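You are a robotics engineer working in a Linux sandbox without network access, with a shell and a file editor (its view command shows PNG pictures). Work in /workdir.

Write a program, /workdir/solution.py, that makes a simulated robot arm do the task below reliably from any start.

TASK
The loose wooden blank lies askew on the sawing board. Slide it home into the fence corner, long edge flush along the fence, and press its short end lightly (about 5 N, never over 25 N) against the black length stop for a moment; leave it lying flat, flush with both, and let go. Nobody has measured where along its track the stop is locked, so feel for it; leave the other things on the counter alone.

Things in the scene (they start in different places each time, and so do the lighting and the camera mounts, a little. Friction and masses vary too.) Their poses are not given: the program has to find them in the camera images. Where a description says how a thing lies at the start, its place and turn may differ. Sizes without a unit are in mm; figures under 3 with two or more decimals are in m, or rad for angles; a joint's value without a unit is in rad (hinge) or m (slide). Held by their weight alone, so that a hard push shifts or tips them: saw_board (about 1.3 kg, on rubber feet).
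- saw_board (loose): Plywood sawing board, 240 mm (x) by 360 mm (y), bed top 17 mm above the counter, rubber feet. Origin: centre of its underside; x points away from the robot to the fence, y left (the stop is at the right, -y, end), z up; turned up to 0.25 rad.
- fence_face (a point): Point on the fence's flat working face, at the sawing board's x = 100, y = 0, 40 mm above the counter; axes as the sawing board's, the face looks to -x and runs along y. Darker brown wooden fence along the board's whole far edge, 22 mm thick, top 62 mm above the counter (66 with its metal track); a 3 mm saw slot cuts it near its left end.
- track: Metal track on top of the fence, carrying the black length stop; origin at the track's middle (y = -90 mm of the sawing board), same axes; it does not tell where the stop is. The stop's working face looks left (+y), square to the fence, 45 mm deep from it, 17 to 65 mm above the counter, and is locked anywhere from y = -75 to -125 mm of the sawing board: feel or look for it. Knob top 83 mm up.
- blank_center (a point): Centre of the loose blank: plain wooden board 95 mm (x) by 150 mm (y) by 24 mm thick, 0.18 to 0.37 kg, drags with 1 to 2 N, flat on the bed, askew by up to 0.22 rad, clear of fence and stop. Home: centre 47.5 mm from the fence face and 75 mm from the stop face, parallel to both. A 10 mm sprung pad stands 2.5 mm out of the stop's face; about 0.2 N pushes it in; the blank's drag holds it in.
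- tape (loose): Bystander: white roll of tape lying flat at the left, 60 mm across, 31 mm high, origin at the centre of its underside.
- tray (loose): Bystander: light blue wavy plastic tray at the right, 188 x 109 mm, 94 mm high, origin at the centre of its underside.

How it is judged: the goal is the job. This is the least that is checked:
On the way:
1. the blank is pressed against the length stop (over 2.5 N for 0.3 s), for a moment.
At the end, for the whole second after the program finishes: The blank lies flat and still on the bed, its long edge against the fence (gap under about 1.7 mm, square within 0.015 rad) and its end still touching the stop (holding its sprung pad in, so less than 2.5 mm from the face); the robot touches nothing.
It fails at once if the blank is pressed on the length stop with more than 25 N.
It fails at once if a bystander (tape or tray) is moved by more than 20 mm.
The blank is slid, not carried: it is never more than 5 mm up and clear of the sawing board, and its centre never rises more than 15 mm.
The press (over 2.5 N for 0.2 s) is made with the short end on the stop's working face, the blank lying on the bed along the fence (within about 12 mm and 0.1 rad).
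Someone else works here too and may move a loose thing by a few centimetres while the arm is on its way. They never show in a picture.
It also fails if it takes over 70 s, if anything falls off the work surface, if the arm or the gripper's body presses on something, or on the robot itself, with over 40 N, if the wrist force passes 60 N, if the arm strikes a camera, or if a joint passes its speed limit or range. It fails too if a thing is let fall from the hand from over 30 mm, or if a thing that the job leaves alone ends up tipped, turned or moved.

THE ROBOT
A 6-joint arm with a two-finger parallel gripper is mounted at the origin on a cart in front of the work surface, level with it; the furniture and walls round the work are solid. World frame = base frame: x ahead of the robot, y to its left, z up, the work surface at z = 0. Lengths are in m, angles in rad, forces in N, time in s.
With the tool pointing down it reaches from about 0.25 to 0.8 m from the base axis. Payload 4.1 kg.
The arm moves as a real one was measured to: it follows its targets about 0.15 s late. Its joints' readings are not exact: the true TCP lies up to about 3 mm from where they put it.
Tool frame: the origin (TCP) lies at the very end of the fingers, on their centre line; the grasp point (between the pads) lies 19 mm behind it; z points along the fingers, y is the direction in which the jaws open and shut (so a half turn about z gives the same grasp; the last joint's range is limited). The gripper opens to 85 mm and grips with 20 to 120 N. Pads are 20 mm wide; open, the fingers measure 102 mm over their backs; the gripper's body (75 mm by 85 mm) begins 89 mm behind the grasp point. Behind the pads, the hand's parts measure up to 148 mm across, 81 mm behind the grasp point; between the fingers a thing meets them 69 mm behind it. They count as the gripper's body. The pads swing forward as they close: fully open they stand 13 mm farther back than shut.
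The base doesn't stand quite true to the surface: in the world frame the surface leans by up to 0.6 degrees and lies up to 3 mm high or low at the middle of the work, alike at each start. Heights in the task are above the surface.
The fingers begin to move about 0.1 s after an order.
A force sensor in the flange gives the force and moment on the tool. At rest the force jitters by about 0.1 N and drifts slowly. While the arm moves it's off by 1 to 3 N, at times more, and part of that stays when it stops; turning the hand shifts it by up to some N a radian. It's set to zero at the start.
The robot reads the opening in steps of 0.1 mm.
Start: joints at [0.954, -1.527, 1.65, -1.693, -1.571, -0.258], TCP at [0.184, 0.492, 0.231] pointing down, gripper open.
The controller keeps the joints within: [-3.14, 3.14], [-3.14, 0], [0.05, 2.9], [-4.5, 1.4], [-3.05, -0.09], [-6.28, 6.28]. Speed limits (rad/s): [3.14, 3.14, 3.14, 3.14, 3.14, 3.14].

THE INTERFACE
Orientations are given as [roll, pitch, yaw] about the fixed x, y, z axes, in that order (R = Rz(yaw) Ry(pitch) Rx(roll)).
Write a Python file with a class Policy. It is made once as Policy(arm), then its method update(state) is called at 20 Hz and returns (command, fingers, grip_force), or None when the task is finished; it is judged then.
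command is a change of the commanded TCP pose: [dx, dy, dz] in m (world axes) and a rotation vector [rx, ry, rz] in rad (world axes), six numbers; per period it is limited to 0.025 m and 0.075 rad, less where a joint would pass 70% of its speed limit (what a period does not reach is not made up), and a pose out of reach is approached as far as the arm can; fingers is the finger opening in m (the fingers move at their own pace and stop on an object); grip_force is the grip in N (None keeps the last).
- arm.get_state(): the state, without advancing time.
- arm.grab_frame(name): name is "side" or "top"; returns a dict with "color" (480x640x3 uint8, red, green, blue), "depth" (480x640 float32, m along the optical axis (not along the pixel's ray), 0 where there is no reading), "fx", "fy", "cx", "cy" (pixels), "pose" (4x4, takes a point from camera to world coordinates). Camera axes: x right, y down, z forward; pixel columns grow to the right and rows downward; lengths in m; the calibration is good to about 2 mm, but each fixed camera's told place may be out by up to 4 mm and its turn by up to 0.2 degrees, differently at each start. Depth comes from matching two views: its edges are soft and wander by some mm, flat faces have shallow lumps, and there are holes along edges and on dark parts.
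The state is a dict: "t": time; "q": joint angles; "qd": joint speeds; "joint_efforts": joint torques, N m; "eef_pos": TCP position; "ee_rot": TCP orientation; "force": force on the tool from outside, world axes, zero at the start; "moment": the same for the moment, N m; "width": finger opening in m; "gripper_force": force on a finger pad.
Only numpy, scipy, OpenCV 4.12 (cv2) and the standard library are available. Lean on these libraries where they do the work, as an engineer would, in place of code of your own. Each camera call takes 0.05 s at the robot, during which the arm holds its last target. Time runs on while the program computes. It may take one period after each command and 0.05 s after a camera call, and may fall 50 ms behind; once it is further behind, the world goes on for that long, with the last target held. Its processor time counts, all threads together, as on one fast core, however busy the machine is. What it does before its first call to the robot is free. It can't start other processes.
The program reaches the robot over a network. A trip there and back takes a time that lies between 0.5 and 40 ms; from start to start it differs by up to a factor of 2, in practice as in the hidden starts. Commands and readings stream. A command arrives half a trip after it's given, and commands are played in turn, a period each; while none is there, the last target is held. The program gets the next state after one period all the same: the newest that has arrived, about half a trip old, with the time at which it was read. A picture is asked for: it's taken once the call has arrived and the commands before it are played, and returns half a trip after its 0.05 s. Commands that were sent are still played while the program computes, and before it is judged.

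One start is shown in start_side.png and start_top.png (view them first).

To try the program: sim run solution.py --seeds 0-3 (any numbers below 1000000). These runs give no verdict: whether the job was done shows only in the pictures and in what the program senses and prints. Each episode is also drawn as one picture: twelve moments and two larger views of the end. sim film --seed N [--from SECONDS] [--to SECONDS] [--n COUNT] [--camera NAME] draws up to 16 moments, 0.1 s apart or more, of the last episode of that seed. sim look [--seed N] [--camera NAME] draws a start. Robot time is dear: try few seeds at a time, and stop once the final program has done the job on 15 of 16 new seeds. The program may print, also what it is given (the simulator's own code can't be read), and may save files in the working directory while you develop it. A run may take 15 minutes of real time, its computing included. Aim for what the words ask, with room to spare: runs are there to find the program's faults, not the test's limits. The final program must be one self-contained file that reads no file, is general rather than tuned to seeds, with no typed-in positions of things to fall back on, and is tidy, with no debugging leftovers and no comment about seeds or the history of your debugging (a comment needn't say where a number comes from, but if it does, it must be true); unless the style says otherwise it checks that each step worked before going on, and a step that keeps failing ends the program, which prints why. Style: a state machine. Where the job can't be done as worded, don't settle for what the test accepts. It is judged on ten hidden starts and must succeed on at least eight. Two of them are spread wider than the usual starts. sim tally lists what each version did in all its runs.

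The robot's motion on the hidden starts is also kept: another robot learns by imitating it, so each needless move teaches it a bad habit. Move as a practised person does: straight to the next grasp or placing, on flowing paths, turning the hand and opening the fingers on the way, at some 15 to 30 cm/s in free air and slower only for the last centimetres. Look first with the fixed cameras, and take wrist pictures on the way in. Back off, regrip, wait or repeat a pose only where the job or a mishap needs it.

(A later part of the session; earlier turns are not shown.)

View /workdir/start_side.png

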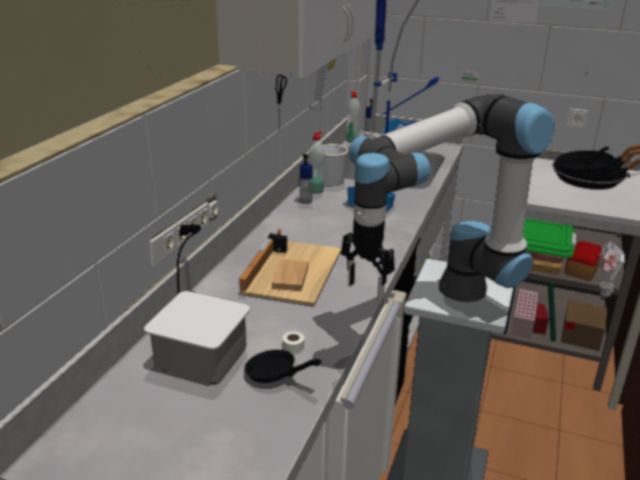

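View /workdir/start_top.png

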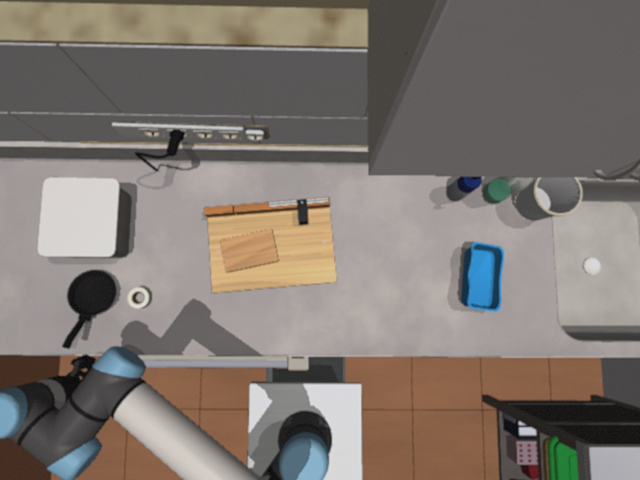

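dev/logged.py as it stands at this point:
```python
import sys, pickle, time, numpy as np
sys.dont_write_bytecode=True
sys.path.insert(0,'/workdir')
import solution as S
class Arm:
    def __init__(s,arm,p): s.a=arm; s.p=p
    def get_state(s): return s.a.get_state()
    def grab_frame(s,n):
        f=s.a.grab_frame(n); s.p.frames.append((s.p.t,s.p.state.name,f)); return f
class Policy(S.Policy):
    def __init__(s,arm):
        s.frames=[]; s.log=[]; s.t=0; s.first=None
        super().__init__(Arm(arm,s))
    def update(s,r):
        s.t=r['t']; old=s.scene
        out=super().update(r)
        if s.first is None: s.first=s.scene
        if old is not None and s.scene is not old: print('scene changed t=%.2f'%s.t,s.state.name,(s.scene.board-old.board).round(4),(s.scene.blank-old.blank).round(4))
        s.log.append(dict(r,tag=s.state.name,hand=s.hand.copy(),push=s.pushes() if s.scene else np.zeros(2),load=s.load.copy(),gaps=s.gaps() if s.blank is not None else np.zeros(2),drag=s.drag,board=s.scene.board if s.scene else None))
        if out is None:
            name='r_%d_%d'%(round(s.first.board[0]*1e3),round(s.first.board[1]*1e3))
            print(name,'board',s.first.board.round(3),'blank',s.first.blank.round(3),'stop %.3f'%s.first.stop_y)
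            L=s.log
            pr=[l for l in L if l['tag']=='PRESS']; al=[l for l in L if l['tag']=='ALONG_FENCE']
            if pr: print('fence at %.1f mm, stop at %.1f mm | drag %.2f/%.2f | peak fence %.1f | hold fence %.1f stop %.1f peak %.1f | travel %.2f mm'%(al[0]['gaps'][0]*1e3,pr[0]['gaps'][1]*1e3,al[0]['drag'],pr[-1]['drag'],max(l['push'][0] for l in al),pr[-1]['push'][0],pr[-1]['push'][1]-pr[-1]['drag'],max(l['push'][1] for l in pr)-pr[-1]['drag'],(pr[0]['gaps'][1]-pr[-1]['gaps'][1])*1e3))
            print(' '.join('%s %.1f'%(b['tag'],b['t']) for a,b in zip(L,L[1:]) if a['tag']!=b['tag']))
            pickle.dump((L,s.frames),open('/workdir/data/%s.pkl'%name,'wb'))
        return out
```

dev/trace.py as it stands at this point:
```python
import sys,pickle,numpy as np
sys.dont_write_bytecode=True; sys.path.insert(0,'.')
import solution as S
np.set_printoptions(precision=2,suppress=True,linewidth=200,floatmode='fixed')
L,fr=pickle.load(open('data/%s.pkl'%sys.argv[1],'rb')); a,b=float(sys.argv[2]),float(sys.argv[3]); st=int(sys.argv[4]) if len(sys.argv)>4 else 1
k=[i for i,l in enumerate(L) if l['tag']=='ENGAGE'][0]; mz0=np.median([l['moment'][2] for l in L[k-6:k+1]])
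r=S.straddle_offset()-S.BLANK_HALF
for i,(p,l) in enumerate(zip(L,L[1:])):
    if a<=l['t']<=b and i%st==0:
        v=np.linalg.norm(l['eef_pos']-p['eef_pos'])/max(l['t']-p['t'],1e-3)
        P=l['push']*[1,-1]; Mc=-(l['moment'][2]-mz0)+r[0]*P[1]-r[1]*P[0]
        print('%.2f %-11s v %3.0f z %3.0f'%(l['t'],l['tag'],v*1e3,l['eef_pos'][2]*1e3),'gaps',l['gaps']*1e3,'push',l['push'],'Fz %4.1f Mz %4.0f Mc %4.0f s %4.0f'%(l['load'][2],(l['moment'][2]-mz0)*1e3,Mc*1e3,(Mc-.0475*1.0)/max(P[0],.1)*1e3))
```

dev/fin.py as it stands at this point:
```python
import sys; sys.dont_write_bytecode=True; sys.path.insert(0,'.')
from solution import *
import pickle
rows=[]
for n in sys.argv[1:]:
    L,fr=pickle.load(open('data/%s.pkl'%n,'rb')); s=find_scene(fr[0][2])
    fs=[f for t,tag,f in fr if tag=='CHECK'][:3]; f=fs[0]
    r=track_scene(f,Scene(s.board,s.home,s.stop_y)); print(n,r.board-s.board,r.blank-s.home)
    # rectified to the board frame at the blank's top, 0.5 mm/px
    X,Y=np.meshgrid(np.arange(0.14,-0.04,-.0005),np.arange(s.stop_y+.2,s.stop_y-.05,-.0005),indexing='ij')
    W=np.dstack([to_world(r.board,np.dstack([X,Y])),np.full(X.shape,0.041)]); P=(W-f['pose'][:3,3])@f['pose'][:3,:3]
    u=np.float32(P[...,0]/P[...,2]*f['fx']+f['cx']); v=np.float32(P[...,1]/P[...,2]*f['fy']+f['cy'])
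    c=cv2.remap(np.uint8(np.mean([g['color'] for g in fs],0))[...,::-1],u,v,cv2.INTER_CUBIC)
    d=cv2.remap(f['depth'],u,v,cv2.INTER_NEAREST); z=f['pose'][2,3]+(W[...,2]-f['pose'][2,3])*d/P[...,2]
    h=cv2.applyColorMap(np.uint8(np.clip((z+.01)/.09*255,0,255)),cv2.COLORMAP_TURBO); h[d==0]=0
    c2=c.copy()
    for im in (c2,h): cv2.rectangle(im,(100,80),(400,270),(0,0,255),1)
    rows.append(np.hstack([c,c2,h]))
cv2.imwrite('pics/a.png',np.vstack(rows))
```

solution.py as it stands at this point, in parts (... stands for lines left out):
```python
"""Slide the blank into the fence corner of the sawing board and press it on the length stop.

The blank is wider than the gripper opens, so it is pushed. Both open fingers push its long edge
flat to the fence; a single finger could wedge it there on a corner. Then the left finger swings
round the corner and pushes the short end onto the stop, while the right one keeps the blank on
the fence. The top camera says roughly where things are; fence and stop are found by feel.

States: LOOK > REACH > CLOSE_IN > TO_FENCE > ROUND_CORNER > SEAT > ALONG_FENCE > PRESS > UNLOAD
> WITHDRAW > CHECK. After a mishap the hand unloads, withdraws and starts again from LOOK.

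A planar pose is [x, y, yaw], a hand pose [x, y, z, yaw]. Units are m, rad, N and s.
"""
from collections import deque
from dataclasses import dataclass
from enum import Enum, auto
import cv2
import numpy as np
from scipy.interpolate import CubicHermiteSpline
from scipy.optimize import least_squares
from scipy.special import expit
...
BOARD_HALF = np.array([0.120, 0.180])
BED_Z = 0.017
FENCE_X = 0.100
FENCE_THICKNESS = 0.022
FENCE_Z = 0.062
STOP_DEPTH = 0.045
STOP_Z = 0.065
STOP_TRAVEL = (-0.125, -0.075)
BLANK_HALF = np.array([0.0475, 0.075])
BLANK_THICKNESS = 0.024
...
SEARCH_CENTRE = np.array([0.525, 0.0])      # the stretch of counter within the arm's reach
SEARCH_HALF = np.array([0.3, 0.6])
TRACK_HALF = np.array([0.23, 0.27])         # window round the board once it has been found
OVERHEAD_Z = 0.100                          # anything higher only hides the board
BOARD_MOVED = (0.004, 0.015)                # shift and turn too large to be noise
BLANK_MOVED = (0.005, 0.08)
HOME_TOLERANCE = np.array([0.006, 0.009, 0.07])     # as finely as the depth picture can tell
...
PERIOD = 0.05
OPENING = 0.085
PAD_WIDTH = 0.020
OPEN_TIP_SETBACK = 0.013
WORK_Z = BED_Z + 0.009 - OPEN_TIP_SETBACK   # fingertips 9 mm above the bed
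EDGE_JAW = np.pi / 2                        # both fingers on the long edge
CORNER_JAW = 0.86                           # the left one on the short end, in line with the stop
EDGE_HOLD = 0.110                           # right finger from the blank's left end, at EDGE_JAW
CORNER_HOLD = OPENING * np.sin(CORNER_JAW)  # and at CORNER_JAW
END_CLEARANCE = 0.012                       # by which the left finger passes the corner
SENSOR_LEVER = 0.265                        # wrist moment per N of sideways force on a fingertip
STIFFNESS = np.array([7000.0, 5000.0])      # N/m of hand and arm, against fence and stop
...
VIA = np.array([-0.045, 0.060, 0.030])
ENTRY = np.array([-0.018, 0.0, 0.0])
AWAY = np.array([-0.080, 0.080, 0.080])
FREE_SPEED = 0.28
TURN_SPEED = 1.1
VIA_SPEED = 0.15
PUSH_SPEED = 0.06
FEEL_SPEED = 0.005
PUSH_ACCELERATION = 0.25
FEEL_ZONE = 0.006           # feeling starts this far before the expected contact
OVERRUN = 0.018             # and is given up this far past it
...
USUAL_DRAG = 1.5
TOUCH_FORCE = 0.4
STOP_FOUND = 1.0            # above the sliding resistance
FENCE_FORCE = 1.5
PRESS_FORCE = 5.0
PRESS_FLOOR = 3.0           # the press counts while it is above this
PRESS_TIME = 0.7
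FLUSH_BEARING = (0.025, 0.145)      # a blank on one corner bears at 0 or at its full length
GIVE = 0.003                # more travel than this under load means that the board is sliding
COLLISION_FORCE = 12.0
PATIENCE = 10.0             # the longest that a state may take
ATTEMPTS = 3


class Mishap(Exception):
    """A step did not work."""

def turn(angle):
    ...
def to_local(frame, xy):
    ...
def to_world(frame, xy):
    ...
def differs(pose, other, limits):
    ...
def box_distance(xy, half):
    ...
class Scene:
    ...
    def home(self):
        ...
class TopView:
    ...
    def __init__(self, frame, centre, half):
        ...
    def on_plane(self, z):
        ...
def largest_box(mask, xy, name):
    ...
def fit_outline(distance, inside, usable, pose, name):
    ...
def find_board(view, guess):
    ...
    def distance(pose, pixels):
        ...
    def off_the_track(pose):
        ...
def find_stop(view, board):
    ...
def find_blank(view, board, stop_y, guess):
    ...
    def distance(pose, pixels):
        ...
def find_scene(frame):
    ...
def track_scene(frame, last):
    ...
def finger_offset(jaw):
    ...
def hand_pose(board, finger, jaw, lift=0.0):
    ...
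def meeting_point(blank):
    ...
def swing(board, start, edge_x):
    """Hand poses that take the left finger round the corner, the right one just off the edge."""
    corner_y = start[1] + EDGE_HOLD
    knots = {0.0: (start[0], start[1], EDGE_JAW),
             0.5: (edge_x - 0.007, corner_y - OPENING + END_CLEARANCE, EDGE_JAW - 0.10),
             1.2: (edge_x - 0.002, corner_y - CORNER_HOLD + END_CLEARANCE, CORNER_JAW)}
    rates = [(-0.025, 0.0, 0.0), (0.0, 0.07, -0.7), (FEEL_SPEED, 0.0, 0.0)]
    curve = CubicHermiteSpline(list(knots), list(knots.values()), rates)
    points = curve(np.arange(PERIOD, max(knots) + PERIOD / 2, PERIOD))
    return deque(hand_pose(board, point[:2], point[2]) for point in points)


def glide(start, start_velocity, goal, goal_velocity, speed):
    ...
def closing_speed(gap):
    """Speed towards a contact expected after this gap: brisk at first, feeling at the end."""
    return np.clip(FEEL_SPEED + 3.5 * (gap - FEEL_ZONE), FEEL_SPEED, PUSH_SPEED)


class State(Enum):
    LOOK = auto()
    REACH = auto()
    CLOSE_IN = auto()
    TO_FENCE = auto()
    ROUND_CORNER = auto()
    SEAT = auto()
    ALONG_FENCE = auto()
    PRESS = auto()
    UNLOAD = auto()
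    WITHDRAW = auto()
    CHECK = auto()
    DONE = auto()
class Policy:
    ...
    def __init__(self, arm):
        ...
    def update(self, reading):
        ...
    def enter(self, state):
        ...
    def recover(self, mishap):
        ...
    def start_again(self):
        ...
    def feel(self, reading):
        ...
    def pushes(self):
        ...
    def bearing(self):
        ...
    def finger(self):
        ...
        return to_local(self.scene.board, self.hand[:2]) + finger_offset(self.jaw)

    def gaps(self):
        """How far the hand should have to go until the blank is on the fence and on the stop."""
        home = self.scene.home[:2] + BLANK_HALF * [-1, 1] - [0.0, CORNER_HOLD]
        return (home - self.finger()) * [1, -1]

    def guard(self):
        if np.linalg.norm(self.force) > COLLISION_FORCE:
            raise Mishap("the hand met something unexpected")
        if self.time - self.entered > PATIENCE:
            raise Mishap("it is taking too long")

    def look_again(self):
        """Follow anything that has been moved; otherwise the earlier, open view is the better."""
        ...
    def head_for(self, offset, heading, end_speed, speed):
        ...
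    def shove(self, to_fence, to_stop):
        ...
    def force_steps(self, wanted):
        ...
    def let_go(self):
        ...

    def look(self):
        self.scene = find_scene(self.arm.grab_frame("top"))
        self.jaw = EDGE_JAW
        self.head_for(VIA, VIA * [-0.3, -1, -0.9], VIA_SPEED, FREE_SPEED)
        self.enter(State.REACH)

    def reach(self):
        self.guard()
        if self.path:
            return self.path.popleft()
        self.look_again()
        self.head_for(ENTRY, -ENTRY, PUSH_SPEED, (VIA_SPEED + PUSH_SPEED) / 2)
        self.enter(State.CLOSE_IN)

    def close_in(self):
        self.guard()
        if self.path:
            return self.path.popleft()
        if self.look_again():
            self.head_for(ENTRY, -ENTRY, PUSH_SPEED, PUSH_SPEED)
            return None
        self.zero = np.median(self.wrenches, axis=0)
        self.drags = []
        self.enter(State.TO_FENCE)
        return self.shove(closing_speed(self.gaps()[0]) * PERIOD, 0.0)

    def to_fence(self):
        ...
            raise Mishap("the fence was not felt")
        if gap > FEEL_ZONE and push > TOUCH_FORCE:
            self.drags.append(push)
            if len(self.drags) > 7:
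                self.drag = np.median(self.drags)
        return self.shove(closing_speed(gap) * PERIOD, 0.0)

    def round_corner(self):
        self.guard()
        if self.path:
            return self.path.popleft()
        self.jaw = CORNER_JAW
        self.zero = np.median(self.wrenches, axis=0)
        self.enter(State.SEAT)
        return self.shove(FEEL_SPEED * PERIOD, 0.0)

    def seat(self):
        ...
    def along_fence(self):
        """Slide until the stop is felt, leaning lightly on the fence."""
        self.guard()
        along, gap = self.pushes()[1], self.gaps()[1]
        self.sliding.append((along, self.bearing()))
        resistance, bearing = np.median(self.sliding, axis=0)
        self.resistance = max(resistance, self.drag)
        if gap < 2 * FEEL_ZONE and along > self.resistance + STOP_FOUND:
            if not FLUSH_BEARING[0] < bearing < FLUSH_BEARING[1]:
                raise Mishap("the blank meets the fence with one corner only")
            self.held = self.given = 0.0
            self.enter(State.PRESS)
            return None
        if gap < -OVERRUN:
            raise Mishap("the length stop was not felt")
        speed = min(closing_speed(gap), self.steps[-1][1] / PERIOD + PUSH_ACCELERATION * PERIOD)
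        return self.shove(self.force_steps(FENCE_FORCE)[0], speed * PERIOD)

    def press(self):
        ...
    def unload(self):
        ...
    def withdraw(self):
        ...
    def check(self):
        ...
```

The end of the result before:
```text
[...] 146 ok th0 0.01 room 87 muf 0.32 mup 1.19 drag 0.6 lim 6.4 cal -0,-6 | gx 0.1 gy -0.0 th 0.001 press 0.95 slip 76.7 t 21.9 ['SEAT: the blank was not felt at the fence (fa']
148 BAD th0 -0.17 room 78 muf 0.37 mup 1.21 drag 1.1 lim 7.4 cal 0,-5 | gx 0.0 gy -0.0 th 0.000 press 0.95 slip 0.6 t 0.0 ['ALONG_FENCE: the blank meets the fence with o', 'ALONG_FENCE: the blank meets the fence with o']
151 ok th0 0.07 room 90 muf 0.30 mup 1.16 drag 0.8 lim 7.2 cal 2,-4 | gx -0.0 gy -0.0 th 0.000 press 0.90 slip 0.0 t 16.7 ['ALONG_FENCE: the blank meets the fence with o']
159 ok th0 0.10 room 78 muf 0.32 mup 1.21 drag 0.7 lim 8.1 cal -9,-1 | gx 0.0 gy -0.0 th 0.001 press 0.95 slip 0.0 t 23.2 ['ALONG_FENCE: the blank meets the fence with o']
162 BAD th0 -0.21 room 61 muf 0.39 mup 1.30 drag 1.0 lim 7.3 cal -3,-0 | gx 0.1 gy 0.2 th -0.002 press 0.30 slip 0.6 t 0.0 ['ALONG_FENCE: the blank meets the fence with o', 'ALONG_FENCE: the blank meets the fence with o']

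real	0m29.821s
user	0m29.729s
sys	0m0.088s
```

```bash
cd /workdir; python3 - <<'E'
src=open('solution.py').read()
def rep(a,b):
    global src
    assert src.count(a)==1,(a,src.count(a)); src=src.replace(a,b)
rep("FLUSH_BEARING = (0.025, 0.145)      # a blank on one corner bears at 0 or at its full length","FLUSH_BEARING = 0.025       # the fence bears at least this far from a flush blank's left end")
rep("if not FLUSH_BEARING[0] < bearing < FLUSH_BEARING[1]:","if bearing < FLUSH_BEARING:")
rep("0.5: (edge_x - 0.007, corner_y - OPENING + END_CLEARANCE, EDGE_JAW - 0.10),","0.5: (edge_x - 0.008, corner_y - OPENING + END_CLEARANCE + 0.004, EDGE_JAW - 0.10),")
rep("(0.0, 0.07, -0.7)","(0.0, 0.06, -0.7)")
rep("COLLISION_FORCE = 12.0\n","SNAG_FORCE = 4.0            # sideways, where nothing should be touched; the board slides at more\nCOLLISION_FORCE = 14.0\n")
rep("""    def guard(self):
        if np.linalg.norm(self.force) > COLLISION_FORCE:
""","""    def guard(self, sideways=COLLISION_FORCE):
        if np.linalg.norm(self.force[:2]) > sideways or abs(self.force[2]) > COLLISION_FORCE:
""")
rep("""    def reach(self):
        self.guard()""","""    def reach(self):
        self.guard(SNAG_FORCE)""")
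rep("""    def close_in(self):
        self.guard()""","""    def close_in(self):
        self.guard(SNAG_FORCE)""")
rep("""    def round_corner(self):
        self.guard()""","""    def round_corner(self):
        unloaded = self.time - self.entered > 0.35
        self.guard(SNAG_FORCE if unloaded else COLLISION_FORCE)""")
open('solution.py','w').write(src)
E
cat > dev/logged.py <<'E'
import sys, pickle, time, numpy as np
sys.dont_write_bytecode=True
sys.path.insert(0,'/workdir')
import solution as S
SPY=0
class Arm:
    def __init__(s,arm,p): s.a=arm; s.p=p
    def get_state(s): return s.a.get_state()
    def grab_frame(s,n):
        f=s.a.grab_frame(n); s.p.frames.append((s.p.t,s.p.state.name,f)); return f
class Policy(S.Policy):
    def __init__(s,arm):
        s.frames=[]; s.log=[]; s.t=0; s.first=None
        super().__init__(Arm(arm,s))
    def update(s,r):
        s.t=r['t']; old=s.scene
        if SPY and s.state.name=='REACH' and len(s.log)%SPY==0: s.arm.grab_frame('top')
        out=super().update(r)
        if s.first is None: s.first=s.scene
        if old is not None and s.scene is not old: print('scene changed t=%.2f'%s.t,s.state.name,(s.scene.board-old.board).round(4),(s.scene.blank-old.blank).round(4))
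        s.log.append(dict(r,tag=s.state.name,hand=s.hand.copy(),push=s.pushes(),load=s.force.copy(),gaps=s.gaps(),drag=s.drag,res=s.resistance,bearing=s.bearing(),twist=s.twist))
        if out is None:
            name='r_%d_%d'%(round(s.first.board[0]*1e3),round(s.first.board[1]*1e3))
            print(name,'board',s.first.board.round(3),'blank',s.first.blank.round(3),'stop %.3f'%s.first.stop_y)
            L=s.log; T=lambda n:[l for l in L if l['tag']==n]
            pr,al,tf,rc=T('PRESS'),T('ALONG_FENCE'),T('TO_FENCE'),T('ROUND_CORNER')
            if pr and al: print('fence at %.1f, held at %.1f, stop at %.1f mm | drag %.2f/%.2f bearing %.0f | peak fence %.1f seat %.1f | hold fence %.1f stop %.1f peak %.1f | travel %.2f mm'%(tf[-1]['gaps'][0]*1e3,pr[-1]['gaps'][0]*1e3,pr[0]['gaps'][1]*1e3,s.drag,s.resistance,np.median(s.sliding,axis=0)[1]*1e3,max(l['push'][0] for l in tf+rc),max(l['push'][0] for l in al),pr[-1]['push'][0],pr[-1]['push'][1]-s.resistance,max(l['push'][1] for l in pr)-s.resistance,(pr[0]['gaps'][1]-pr[-1]['gaps'][1])*1e3))
            print(' '.join('%s %.1f'%(b['tag'],b['t']) for a,b in zip(L,L[1:]) if a['tag']!=b['tag']))
            s.t=99
            for i in range(2): s.arm.grab_frame('top')
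            pickle.dump((L,s.frames),open('/workdir/data/%s.pkl'%name,'wb'))
        return out
E
cat > dev/trace.py <<'E'
import sys,pickle,numpy as np
np.set_printoptions(precision=2,suppress=True,linewidth=200,floatmode='fixed')
L,fr=pickle.load(open('data/%s.pkl'%sys.argv[1],'rb')); a,b=float(sys.argv[2]),float(sys.argv[3]); st=int(sys.argv[4]) if len(sys.argv)>4 else 1
for i,(p,l) in enumerate(zip(L,L[1:])):
    if a<=l['t']<=b and i%st==0:
        v=np.linalg.norm(l['eef_pos']-p['eef_pos'])/max(l['t']-p['t'],1e-3)
        print('%.2f %-12s v %3.0f z %3.0f'%(l['t'],l['tag'],v*1e3,l['eef_pos'][2]*1e3),'gaps',l['gaps']*1e3,'push',l['push'],'Fz %4.1f Mz %4.0f s %4.0f'%(l['load'][2],l['twist']*1e3,l['bearing']*1e3))
E
sed -i "s/if tag=='CHECK'\]\[:3\]/if tag in('CHECK','DONE')][-3:]/" dev/fin.py
(OMP_NUM_THREADS=1 python3 dev/bench.py "run(200,T=30,seed=1,wide=1.3)" > /tmp/b.txt &) ; sim run dev/logged.py --seeds 1,4,5; sleep 20; cat /tmp/b.txt
```

```text
seed 1: ran (16.92 s, 0.57 s of it while the program computed)
  peaks (forces smoothed over 0.04 s; joint_speed as a share of its limit): {'wrist_N': 6.38, 'joint_speed': 0.37}
  printed:
    Done: the blank was felt flush on the fence, pressed on the stop and seen home.
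    r_581_83 board [0.581 0.083 0.224] blank [-0.     0.069  0.053] stop -0.110
    fence at -3.7, held at -4.0, stop at -4.5 mm | drag 0.79/1.38 bearing 120 | peak fence 5.5 seat 1.6 | hold fence 1.5 stop 5.0 peak 5.1 | travel 0.08 mm
    CLOSE_IN 2.7 TO_FENCE 3.5 ROUND_CORNER 7.0 SEAT 8.2 ALONG_FENCE 9.2 PRESS 13.4 UNLOAD 14.2 WITHDRAW 14.5 DONE 15.4
seed 4: ran (15.44 s, 0.57 s of it while the program computed)
  peaks (forces smoothed over 0.04 s; joint_speed as a share of its limit): {'wrist_N': 7.36, 'joint_speed': 0.36}
  printed:
    Done: the blank was felt flush on the fence, pressed on the stop and seen home.
    r_500_62 board [ 0.5    0.062 -0.211] blank [-0.     0.07   0.169] stop -0.096
    fence at -4.8, held at -5.3, stop at 2.3 mm | drag 1.02/1.78 bearing 92 | peak fence 5.9 seat 1.5 | hold fence 1.3 stop 4.4 peak 5.1 | travel 0.24 mm
    CLOSE_IN 2.6 TO_FENCE 3.4 ROUND_CORNER 7.2 SEAT 8.4 ALONG_FENCE 9.3 PRESS 11.9 UNLOAD 12.6 WITHDRAW 12.9 DONE 13.9
seed 5: ran (15.53 s, 0.33 s of it while the program computed)
  peaks (forces smoothed over 0.04 s; joint_speed as a share of its limit): {'wrist_N': 8.56, 'joint_speed': 0.36}
  printed:
    Done: the blank was felt flush on the fence, pressed on the stop and seen home.
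    r_599_54 board [ 0.599  0.054 -0.107] blank [ 0.001  0.055 -0.167] stop -0.124
    fence at -2.6, held at -2.7, stop at 2.1 mm | drag 1.02/1.89 bearing 122 | peak fence 7.4 seat 1.9 | hold fence 1.6 stop 5.2 peak 5.2 | travel 0.00 mm
    CLOSE_IN 2.6 TO_FENCE 3.4 ROUND_CORNER 6.8 SEAT 8.0 ALONG_FENCE 8.9 PRESS 12.0 UNLOAD 12.8 WITHDRAW 13.1 DONE 14.0
seed 1 drawn, picture: /workdir/pics/film_13_1.png
seed 4 drawn, picture: /workdir/pics/film_13_4.png
seed 5 drawn, picture: /workdir/pics/film_13_5.png
3 run
ok 200/200, with retries 4, time med 11.1 max 24.4, board slip p90 0.80 max 1.52 mm, stop peak 4.7..7.2
bearing [0.049 0.06  0.084 0.12  0.155 0.163 0.167]
45 ok th0 0.15 room 57 muf 0.33 mup 0.92 drag 1.1 lim 8.9 cal -2,-5 | gx -0.0 gy -0.0 th 0.000 press 0.95 slip 0.0 t 17.6 ['ALONG_FENCE: the blank meets the fence with o']
47 ok th0 -0.14 room 34 muf 0.28 mup 1.01 drag 1.2 lim 8.3 cal -2,-5 | gx 0.0 gy -0.0 th 0.000 press 0.90 slip 0.7 t 24.4 ['ALONG_FENCE: the blank meets the fence with o', 'ALONG_FENCE: the blank meets the fence with o']
142 ok th0 -0.17 room 68 muf 0.31 mup 1.07 drag 0.8 lim 7.8 cal -3,-6 | gx 0.0 gy -0.0 th 0.000 press 0.95 slip 0.7 t 19.0 ['ALONG_FENCE: the blank meets the fence with o']
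180 ok th0 0.01 room 78 muf 0.36 mup 0.88 drag 1.3 lim 6.7 cal -0,-5 | gx 0.0 gy -0.0 th 0.000 press 0.90 slip 0.5 t 17.3 ['ALONG_FENCE: the blank meets the fence with o']
```

```bash
cd /workdir; python3 dev/fin.py r_581_83 r_500_62 r_599_54; python3 dev/trace.py r_599_54 2.3 6.4 2; python3 dev/trace.py r_599_54 6.4 9.8;  python3 dev/trace.py r_599_54 9.8 14 3
```

View /workdir/pics/a.png

```text
r_581_83 [-0.00056739  0.00055208  0.00214233] [ 0.00313401  0.00028961 -0.01237801]
r_500_62 [-0.00081413  0.00044461 -0.00016518] [0.0023426  0.0005632  0.02266066]
r_599_54 [-0.00096181  0.00120951 -0.00063824] [ 0.00289657  0.0004517  -0.00679879]
2.35 REACH        v 250 z  82 gaps [119.95 161.35] push [-0.65 -0.07] Fz  0.3 Mz  -67 s  -65
2.45 REACH        v 232 z  72 gaps [110.35 146.77] push [-0.77 -0.06] Fz  0.8 Mz  -93 s   -5
2.55 REACH        v 212 z  63 gaps [103.89 132.73] push [-0.79 -0.12] Fz  0.0 Mz  -75 s  -63
2.65 CLOSE_IN     v 191 z  55 gaps [100.06 119.21] push [-0.90 -0.24] Fz  1.0 Mz  -84 s  -71
2.83 CLOSE_IN     v  93 z  45 gaps [ 96.64 106.29] push [-0.73  0.03] Fz  0.4 Mz -100 s   32
2.92 CLOSE_IN     v 117 z  40 gaps [93.47 94.43] push [-0.74  0.07] Fz  0.6 Mz -114 s   72
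3.02 CLOSE_IN     v 136 z  35 gaps [90.27 84.06] push [-0.68 -0.13] Fz  0.3 Mz  -97 s   -3
3.12 CLOSE_IN     v 131 z  29 gaps [86.76 75.64] push [-0.72 -0.19] Fz  0.5 Mz  -98 s  -15
3.23 CLOSE_IN     v 117 z  24 gaps [82.69 69.60] push [-0.74 -0.23] Fz  1.1 Mz  -94 s  -35
3.33 CLOSE_IN     v  98 z  19 gaps [77.79 66.36] push [-0.62 -0.34] Fz  0.9 Mz  -94 s  -47
3.42 TO_FENCE     v  77 z  16 gaps [71.94 65.94] push [-0.60 -0.31] Fz -0.4 Mz  -90 s  -50
3.61 TO_FENCE     v  30 z  13 gaps [65.94 65.94] push [0.09 0.04] Fz -0.6 Mz    2 s -170
3.71 TO_FENCE     v  45 z  13 gaps [59.94 65.94] push [0.05 0.10] Fz -0.9 Mz    8 s -175
3.81 TO_FENCE     v  56 z  13 gaps [53.94 65.94] push [-0.00  0.06] Fz -1.1 Mz   12 s -198
3.91 TO_FENCE     v  59 z  13 gaps [47.94 65.94] push [-0.03  0.04] Fz -1.3 Mz   20 s -223
4.01 TO_FENCE     v  59 z  13 gaps [41.94 65.94] push [ 1.02 -0.38] Fz -0.4 Mz  -40 s  -33
4.11 TO_FENCE     v  60 z  13 gaps [35.94 65.94] push [ 1.03 -0.40] Fz -0.1 Mz  -37 s  -37
4.21 TO_FENCE     v  60 z  13 gaps [29.94 65.94] push [ 0.98 -0.40] Fz -0.1 Mz  -22 s  -55
4.31 TO_FENCE     v  60 z  13 gaps [23.94 65.94] push [ 0.97 -0.39] Fz  0.1 Mz  -37 s  -15
4.41 TO_FENCE     v  61 z  13 gaps [18.07 65.94] push [ 0.93 -0.37] Fz  0.2 Mz  -42 s  -10
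4.51 TO_FENCE     v  59 z  13 gaps [13.76 65.94] push [ 0.96 -0.44] Fz -0.2 Mz  -37 s  -19
4.61 TO_FENCE     v  54 z  13 gaps [10.83 65.94] push [1.32 0.02] Fz  0.3 Mz   14 s  -20
4.71 TO_FENCE     v  42 z  13 gaps [ 8.83 65.94] push [1.31 0.02] Fz  0.7 Mz    9 s  -16
4.81 TO_FENCE     v  30 z  13 gaps [ 7.47 65.94] push [1.35 0.02] Fz  0.4 Mz    3 s  -11
4.91 TO_FENCE     v  20 z  13 gaps [ 6.54 65.94] push [1.43 0.03] Fz  0.2 Mz    6 s  -11
5.01 TO_FENCE     v  14 z  13 gaps [ 5.91 65.94] push [1.46 0.11] Fz  1.0 Mz   -3 s    0
5.11 TO_FENCE     v   9 z  13 gaps [ 5.41 65.94] push [1.41 0.12] Fz  0.8 Mz   -1 s   -2
5.21 TO_FENCE     v   7 z  13 gaps [ 4.91 65.94] push [1.48 0.09] Fz  1.1 Mz    1 s   -3
5.31 TO_FENCE     v   6 z  13 gaps [ 4.41 65.94] push [1.51 0.08] Fz  0.7 Mz  -11 s    5
5.41 TO_FENCE     v   5 z  13 gaps [ 3.91 65.94] push [1.47 0.04] Fz  0.8 Mz   -1 s   -5
5.51 TO_FENCE     v   5 z  13 gaps [ 3.41 65.94] push [ 1.40 -0.02] Fz  0.7 Mz    6 s  -14
5.61 TO_FENCE     v   5 z  13 gaps [ 2.91 65.94] push [ 1.39 -0.02] Fz  0.1 Mz    4 s  -13
5.71 TO_FENCE     v   5 z  13 gaps [ 2.41 65.94] push [ 1.36 -0.04] Fz  1.1 Mz   -3 s  -10
5.81 TO_FENCE     v   5 z  13 gaps [ 1.91 65.94] push [ 1.43 -0.02] Fz  0.9 Mz   10 s  -17
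5.91 TO_FENCE     v   5 z  13 gaps [ 1.41 65.94] push [1.47 0.01] Fz  1.1 Mz    2 s   -9
6.01 TO_FENCE     v   5 z  13 gaps [ 0.91 65.94] push [1.47 0.08] Fz  0.6 Mz    1 s   -4
6.11 TO_FENCE     v   5 z  13 gaps [ 0.41 65.94] push [1.43 0.00] Fz  0.6 Mz    3 s  -10
6.21 TO_FENCE     v   5 z  13 gaps [-0.09 65.94] push [1.47 0.04] Fz  0.5 Mz    9 s  -11
6.31 TO_FENCE     v   5 z  13 gaps [-0.59 65.94] push [1.45 0.02] Fz  0.5 Mz   10 s  -14
6.41 TO_FENCE     v   5 z  13 gaps [-1.09 65.94] push [1.50 0.09] Fz  0.7 Mz   -7 s    2
6.46 TO_FENCE     v   5 z  13 gaps [-1.34 65.94] push [1.47 0.12] Fz  0.5 Mz    1 s   -2
6.51 TO_FENCE     v   5 z  13 gaps [-1.59 65.94] push [1.41 0.13] Fz  0.5 Mz   -4 s    1
6.56 TO_FENCE     v   5 z  13 gaps [-1.84 65.94] push [1.49 0.11] Fz  0.8 Mz   -4 s    1
6.61 TO_FENCE     v   5 z  13 gaps [-2.09 65.94] push [1.47 0.09] Fz  0.4 Mz    5 s   -6
6.66 TO_FENCE     v   5 z  13 gaps [-2.34 65.94] push [1.41 0.01] Fz  0.7 Mz    1 s   -9
6.71 TO_FENCE     v   5 z  13 gaps [-2.59 65.94] push [1.38 0.03] Fz  0.8 Mz   -3 s   -6
6.76 ROUND_CORNER v   3 z  13 gaps [-1.30 66.81] push [ 4.03 -0.24] Fz  2.3 Mz   69 s   -8
6.81 ROUND_CORNER v   2 z  13 gaps [ 0.02 69.24] push [ 6.72 -0.67] Fz  4.6 Mz  151 s  -12
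6.86 ROUND_CORNER v   2 z  13 gaps [ 1.28 72.90] push [ 7.41 -1.37] Fz  5.0 Mz  170 s  -18
6.91 ROUND_CORNER v   6 z  13 gaps [ 2.43 77.51] push [ 2.47 -2.21] Fz  0.2 Mz   63 s  -87
6.96 ROUND_CORNER v  25 z  13 gaps [ 3.37 82.75] push [-0.19 -0.16] Fz -1.0 Mz   -7 s -145
7.01 ROUND_CORNER v  47 z  13 gaps [ 4.04 88.33] push [-0.08 -0.28] Fz -1.0 Mz   19 s -227
7.06 ROUND_CORNER v  67 z  13 gaps [ 4.36 93.93] push [-0.12 -0.26] Fz -0.5 Mz    5 s -189
7.11 ROUND_CORNER v  83 z  13 gaps [ 4.26 99.24] push [-0.15 -0.18] Fz -1.1 Mz   -2 s -159
7.16 ROUND_CORNER v  96 z  13 gaps [  3.64 103.95] push [-0.09 -0.23] Fz -0.6 Mz   10 s -194
7.21 ROUND_CORNER v 103 z  13 gaps [  2.45 107.73] push [-0.03 -0.09] Fz -0.5 Mz   11 s -168
7.26 ROUND_CORNER v 105 z  13 gaps [  0.68 110.74] push [-0.03 -0.03] Fz -0.6 Mz   12 s -158
7.31 ROUND_CORNER v 101 z  13 gaps [ -1.53 113.38] push [0.02 0.05] Fz -0.9 Mz   15 s -149
7.36 ROUND_CORNER v  92 z  13 gaps [ -4.10 115.61] push [-0.03  0.11] Fz -0.4 Mz   -4 s  -92
7.41 ROUND_CORNER v  82 z  13 gaps [ -6.93 117.43] push [0.01 0.08] Fz -0.3 Mz    1 s -108
7.46 ROUND_CORNER v  75 z  13 gaps [ -9.92 118.82] push [-0.04  0.06] Fz -0.7 Mz   -5 s -100
7.51 ROUND_CORNER v  70 z  13 gaps [-12.98 119.82] push [-0.02  0.02] Fz -0.7 Mz   -9 s  -97
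7.56 ROUND_CORNER v  67 z  13 gaps [-16.01 120.44] push [-0.09 -0.05] Fz -0.4 Mz  -10 s -110
7.61 ROUND_CORNER v  66 z  13 gaps [-18.92 120.73] push [-0.11 -0.02] Fz -0.8 Mz  -11 s -105
7.66 ROUND_CORNER v  65 z  13 gaps [-21.63 120.77] push [-0.12 -0.04] Fz -0.8 Mz  -13 s -102
7.71 ROUND_CORNER v  62 z  13 gaps [-24.05 120.61] push [-0.05 -0.12] Fz -0.9 Mz  -28 s  -76
7.76 ROUND_CORNER v  61 z  13 gaps [-26.10 120.35] push [-0.17 -0.06] Fz -1.0 Mz  -41 s  -40
7.81 ROUND_CORNER v  57 z  13 gaps [-27.73 120.07] push [-0.19 -0.17] Fz -0.9 Mz  -42 s  -61
7.86 ROUND_CORNER v  53 z  13 gaps [-28.85 119.84] push [-0.20 -0.22] Fz -1.0 Mz  -39 s  -78
7.91 ROUND_CORNER v  48 z  13 gaps [-29.41 119.76] push [-0.17 -0.21] Fz -0.7 Mz  -41 s  -70
7.96 SEAT         v  42 z  13 gaps [  0.49 123.52] push [-0.25 -0.29] Fz -1.2 Mz  -60 s  -40
8.01 SEAT         v  34 z  13 gaps [  0.31 123.27] push [-0.09 -0.07] Fz  0.2 Mz  -16 s  -99
8.06 SEAT         v  25 z  13 gaps [  0.14 123.02] push [-0.05 -0.11] Fz  0.3 Mz  -21 s  -94
8.11 SEAT         v  17 z  13 gaps [ -0.04 122.77] push [0.01 0.04] Fz  0.1 Mz  -19 s  -66
8.16 SEAT         v  11 z  13 gaps [ -0.21 122.52] push [ 0.02 -0.02] Fz  0.2 Mz  -26 s  -58
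8.21 SEAT         v   8 z  13 gaps [ -0.39 122.27] push [ 0.08 -0.10] Fz  0.5 Mz  -14 s -101
8.26 SEAT         v   7 z  13 gaps [ -0.56 122.02] push [ 0.04 -0.10] Fz  0.3 Mz  -16 s  -96
8.31 SEAT         v   6 z  13 gaps [ -0.74 121.77] push [ 0.05 -0.07] Fz  0.1 Mz  -15 s  -95
8.36 SEAT         v   6 z  13 gaps [ -0.91 121.52] push [ 0.02 -0.06] Fz  0.3 Mz  -22 s  -76
8.41 SEAT         v   6 z  13 gaps [ -1.09 121.27] push [-0.06 -0.08] Fz -0.1 Mz  -28 s  -70
8.46 SEAT         v   6 z  13 gaps [ -1.26 121.02] push [-0.01 -0.04] Fz -0.2 Mz  -30 s  -54
8.51 SEAT         v   6 z  13 gaps [ -1.44 120.77] push [ 0.00 -0.05] Fz  0.0 Mz  -35 s  -44
8.56 SEAT         v   6 z  13 gaps [ -1.61 120.52] push [-0.04 -0.00] Fz -0.0 Mz  -44 s  -14
8.61 SEAT         v   6 z  13 gaps [ -1.79 120.27] push [-0.05 -0.06] Fz  0.3 Mz  -37 s  -43
8.66 SEAT         v   6 z  13 gaps [ -1.96 120.02] push [-0.04 -0.01] Fz  0.1 Mz  -33 s  -43
8.71 SEAT         v   6 z  13 gaps [ -2.14 119.77] push [-0.03 -0.04] Fz  0.3 Mz  -42 s  -25
8.76 SEAT         v   6 z  13 gaps [ -2.31 119.52] push [-0.01 -0.03] Fz  0.3 Mz  -33 s  -46
8.81 SEAT         v   6 z  13 gaps [ -2.49 119.27] push [-0.00 -0.01] Fz  0.4 Mz  -26 s  -60
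8.86 SEAT         v   6 z  13 gaps [ -2.66 119.02] push [0.34 0.29] Fz  0.2 Mz  -49 s   77
8.91 ALONG_FENCE  v   4 z  13 gaps [ -2.50 118.15] push [0.76 0.53] Fz  0.3 Mz  -68 s  103
8.96 ALONG_FENCE  v   6 z  13 gaps [ -2.47 116.65] push [0.90 0.48] Fz  0.7 Mz  -73 s   93
9.01 ALONG_FENCE  v   6 z  13 gaps [ -2.52 114.52] push [0.83 0.56] Fz  0.4 Mz  -69 s  100
9.06 ALONG_FENCE  v   9 z  13 gaps [ -2.62 111.77] push [0.95 1.06] Fz  0.3 Mz  -82 s  144
9.11 ALONG_FENCE  v  17 z  13 gaps [ -2.62 108.77] push [0.88 1.10] Fz  0.4 Mz  -85 s  160
9.16 ALONG_FENCE  v  28 z  13 gaps [ -2.60 105.77] push [0.93 1.21] Fz  0.8 Mz  -91 s  169
9.21 ALONG_FENCE  v  38 z  13 gaps [ -2.60 102.77] push [1.08 1.32] Fz  0.2 Mz -101 s  167
9.26 ALONG_FENCE  v  47 z  13 gaps [-2.62 99.77] push [1.28 1.41] Fz  0.5 Mz  -59 s  116
9.31 ALONG_FENCE  v  53 z  13 gaps [-2.63 96.77] push [1.39 1.50] Fz  0.8 Mz  -59 s  114
9.36 ALONG_FENCE  v  56 z  13 gaps [-2.60 93.77] push [1.68 1.54] Fz  0.6 Mz  -60 s  101
9.41 ALONG_FENCE  v  58 z  13 gaps [-2.58 90.77] push [1.76 1.53] Fz -0.3 Mz  -64 s   99
9.46 ALONG_FENCE  v  59 z  13 gaps [-2.57 87.77] push [1.90 1.53] Fz  0.2 Mz  -56 s   90
9.51 ALONG_FENCE  v  60 z  13 gaps [-2.57 84.77] push [1.85 1.48] Fz  0.4 Mz  -63 s   93
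9.56 ALONG_FENCE  v  59 z  13 gaps [-2.56 81.77] push [1.78 1.51] Fz  0.6 Mz  -51 s   91
9.61 ALONG_FENCE  v  60 z  13 gaps [-2.56 78.77] push [1.60 1.54] Fz  1.3 Mz  -66 s  109
9.66 ALONG_FENCE  v  60 z  13 gaps [-2.56 75.77] push [1.57 1.49] Fz  0.9 Mz  -67 s  109
9.71 ALONG_FENCE  v  60 z  13 gaps [-2.56 72.77] push [1.48 1.52] Fz  0.6 Mz  -61 s  111
9.76 ALONG_FENCE  v  60 z  13 gaps [-2.57 69.77] push [1.46 1.46] Fz  0.9 Mz  -62 s  109
9.91 ALONG_FENCE  v  60 z  13 gaps [-2.57 60.77] push [1.40 1.40] Fz  0.4 Mz  -57 s  107
10.06 ALONG_FENCE  v  60 z  13 gaps [-2.62 51.77] push [1.16 1.47] Fz  0.9 Mz  -58 s  129
10.21 ALONG_FENCE  v  60 z  13 gaps [-2.63 42.77] push [1.29 1.57] Fz  1.1 Mz  -56 s  123
10.36 ALONG_FENCE  v  60 z  13 gaps [-2.64 33.77] push [1.44 1.64] Fz  1.1 Mz  -58 s  118
10.51 ALONG_FENCE  v  60 z  13 gaps [-2.64 24.77] push [1.50 1.77] Fz  1.3 Mz  -46 s  113
10.66 ALONG_FENCE  v  60 z  13 gaps [-2.64 16.29] push [1.47 1.73] Fz  1.1 Mz  -54 s  117
10.81 ALONG_FENCE  v  56 z  13 gaps [-2.64 11.15] push [1.49 1.71] Fz  1.2 Mz  -46 s  110
10.96 ALONG_FENCE  v  37 z  13 gaps [-2.65  8.27] push [1.40 1.59] Fz  1.9 Mz  -54 s  114
11.11 ALONG_FENCE  v  21 z  13 gaps [-2.67  6.65] push [1.35 1.65] Fz  1.5 Mz  -51 s  120
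11.26 ALONG_FENCE  v  12 z  13 gaps [-2.67  5.73] push [1.44 1.72] Fz  1.6 Mz  -60 s  123
11.41 ALONG_FENCE  v   7 z  13 gaps [-2.67  4.98] push [1.50 1.78] Fz  1.8 Mz  -60 s  122
11.56 ALONG_FENCE  v   5 z  13 gaps [-2.67  4.23] push [1.50 1.89] Fz  1.6 Mz  -61 s  128
11.71 ALONG_FENCE  v   5 z  13 gaps [-2.67  3.48] push [1.51 1.92] Fz  1.8 Mz  -51 s  122
11.86 ALONG_FENCE  v   5 z  13 gaps [-2.66  2.73] push [1.58 1.92] Fz  1.6 Mz  -34 s  107
12.01 PRESS        v   5 z  13 gaps [-2.67  2.14] push [1.41 2.97] Fz  1.5 Mz  -31 s  171
12.16 PRESS        v   2 z  13 gaps [-2.71  2.05] push [1.14 6.01] Fz  1.4 Mz   65 s  319
12.31 PRESS        v   0 z  13 gaps [-2.73  2.08] push [1.28 6.99] Fz  1.3 Mz   89 s  327
12.46 PRESS        v   0 z  13 gaps [-2.74  2.10] push [1.43 7.08] Fz  1.5 Mz   89 s  301
12.61 PRESS        v   1 z  13 gaps [-2.73  2.12] push [1.56 7.05] Fz  1.3 Mz   92 s  274
12.76 UNLOAD       v   0 z  13 gaps [-2.71  2.22] push [1.55 7.03] Fz  1.6 Mz   87 s  277
12.91 UNLOAD       v   1 z  13 gaps [-2.44  3.41] push [1.50 6.76] Fz  1.2 Mz   83 s  275
13.06 WITHDRAW     v   3 z  13 gaps [-1.28  6.42] push [0.22 2.32] Fz  0.7 Mz   21 s  275
13.21 WITHDRAW     v  22 z  13 gaps [ 7.53 16.32] push [-0.22 -0.32] Fz -0.8 Mz  -52 s  -66
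13.36 WITHDRAW     v  95 z  18 gaps [23.02 32.01] push [-0.33 -0.42] Fz -0.7 Mz  -63 s  -64
13.51 WITHDRAW     v 168 z  31 gaps [41.50 50.12] push [-0.19 -0.33] Fz -0.0 Mz  -52 s  -65
13.66 WITHDRAW     v 206 z  48 gaps [59.26 67.24] push [-0.15 -0.29] Fz -0.3 Mz  -46 s  -70
13.81 WITHDRAW     v 202 z  66 gaps [72.63 79.99] push [-0.06 -0.17] Fz -0.2 Mz  -52 s  -27
13.96 WITHDRAW     v 157 z  82 gaps [77.91 85.00] push [0.08 0.01] Fz  0.6 Mz  -47 s    4
```

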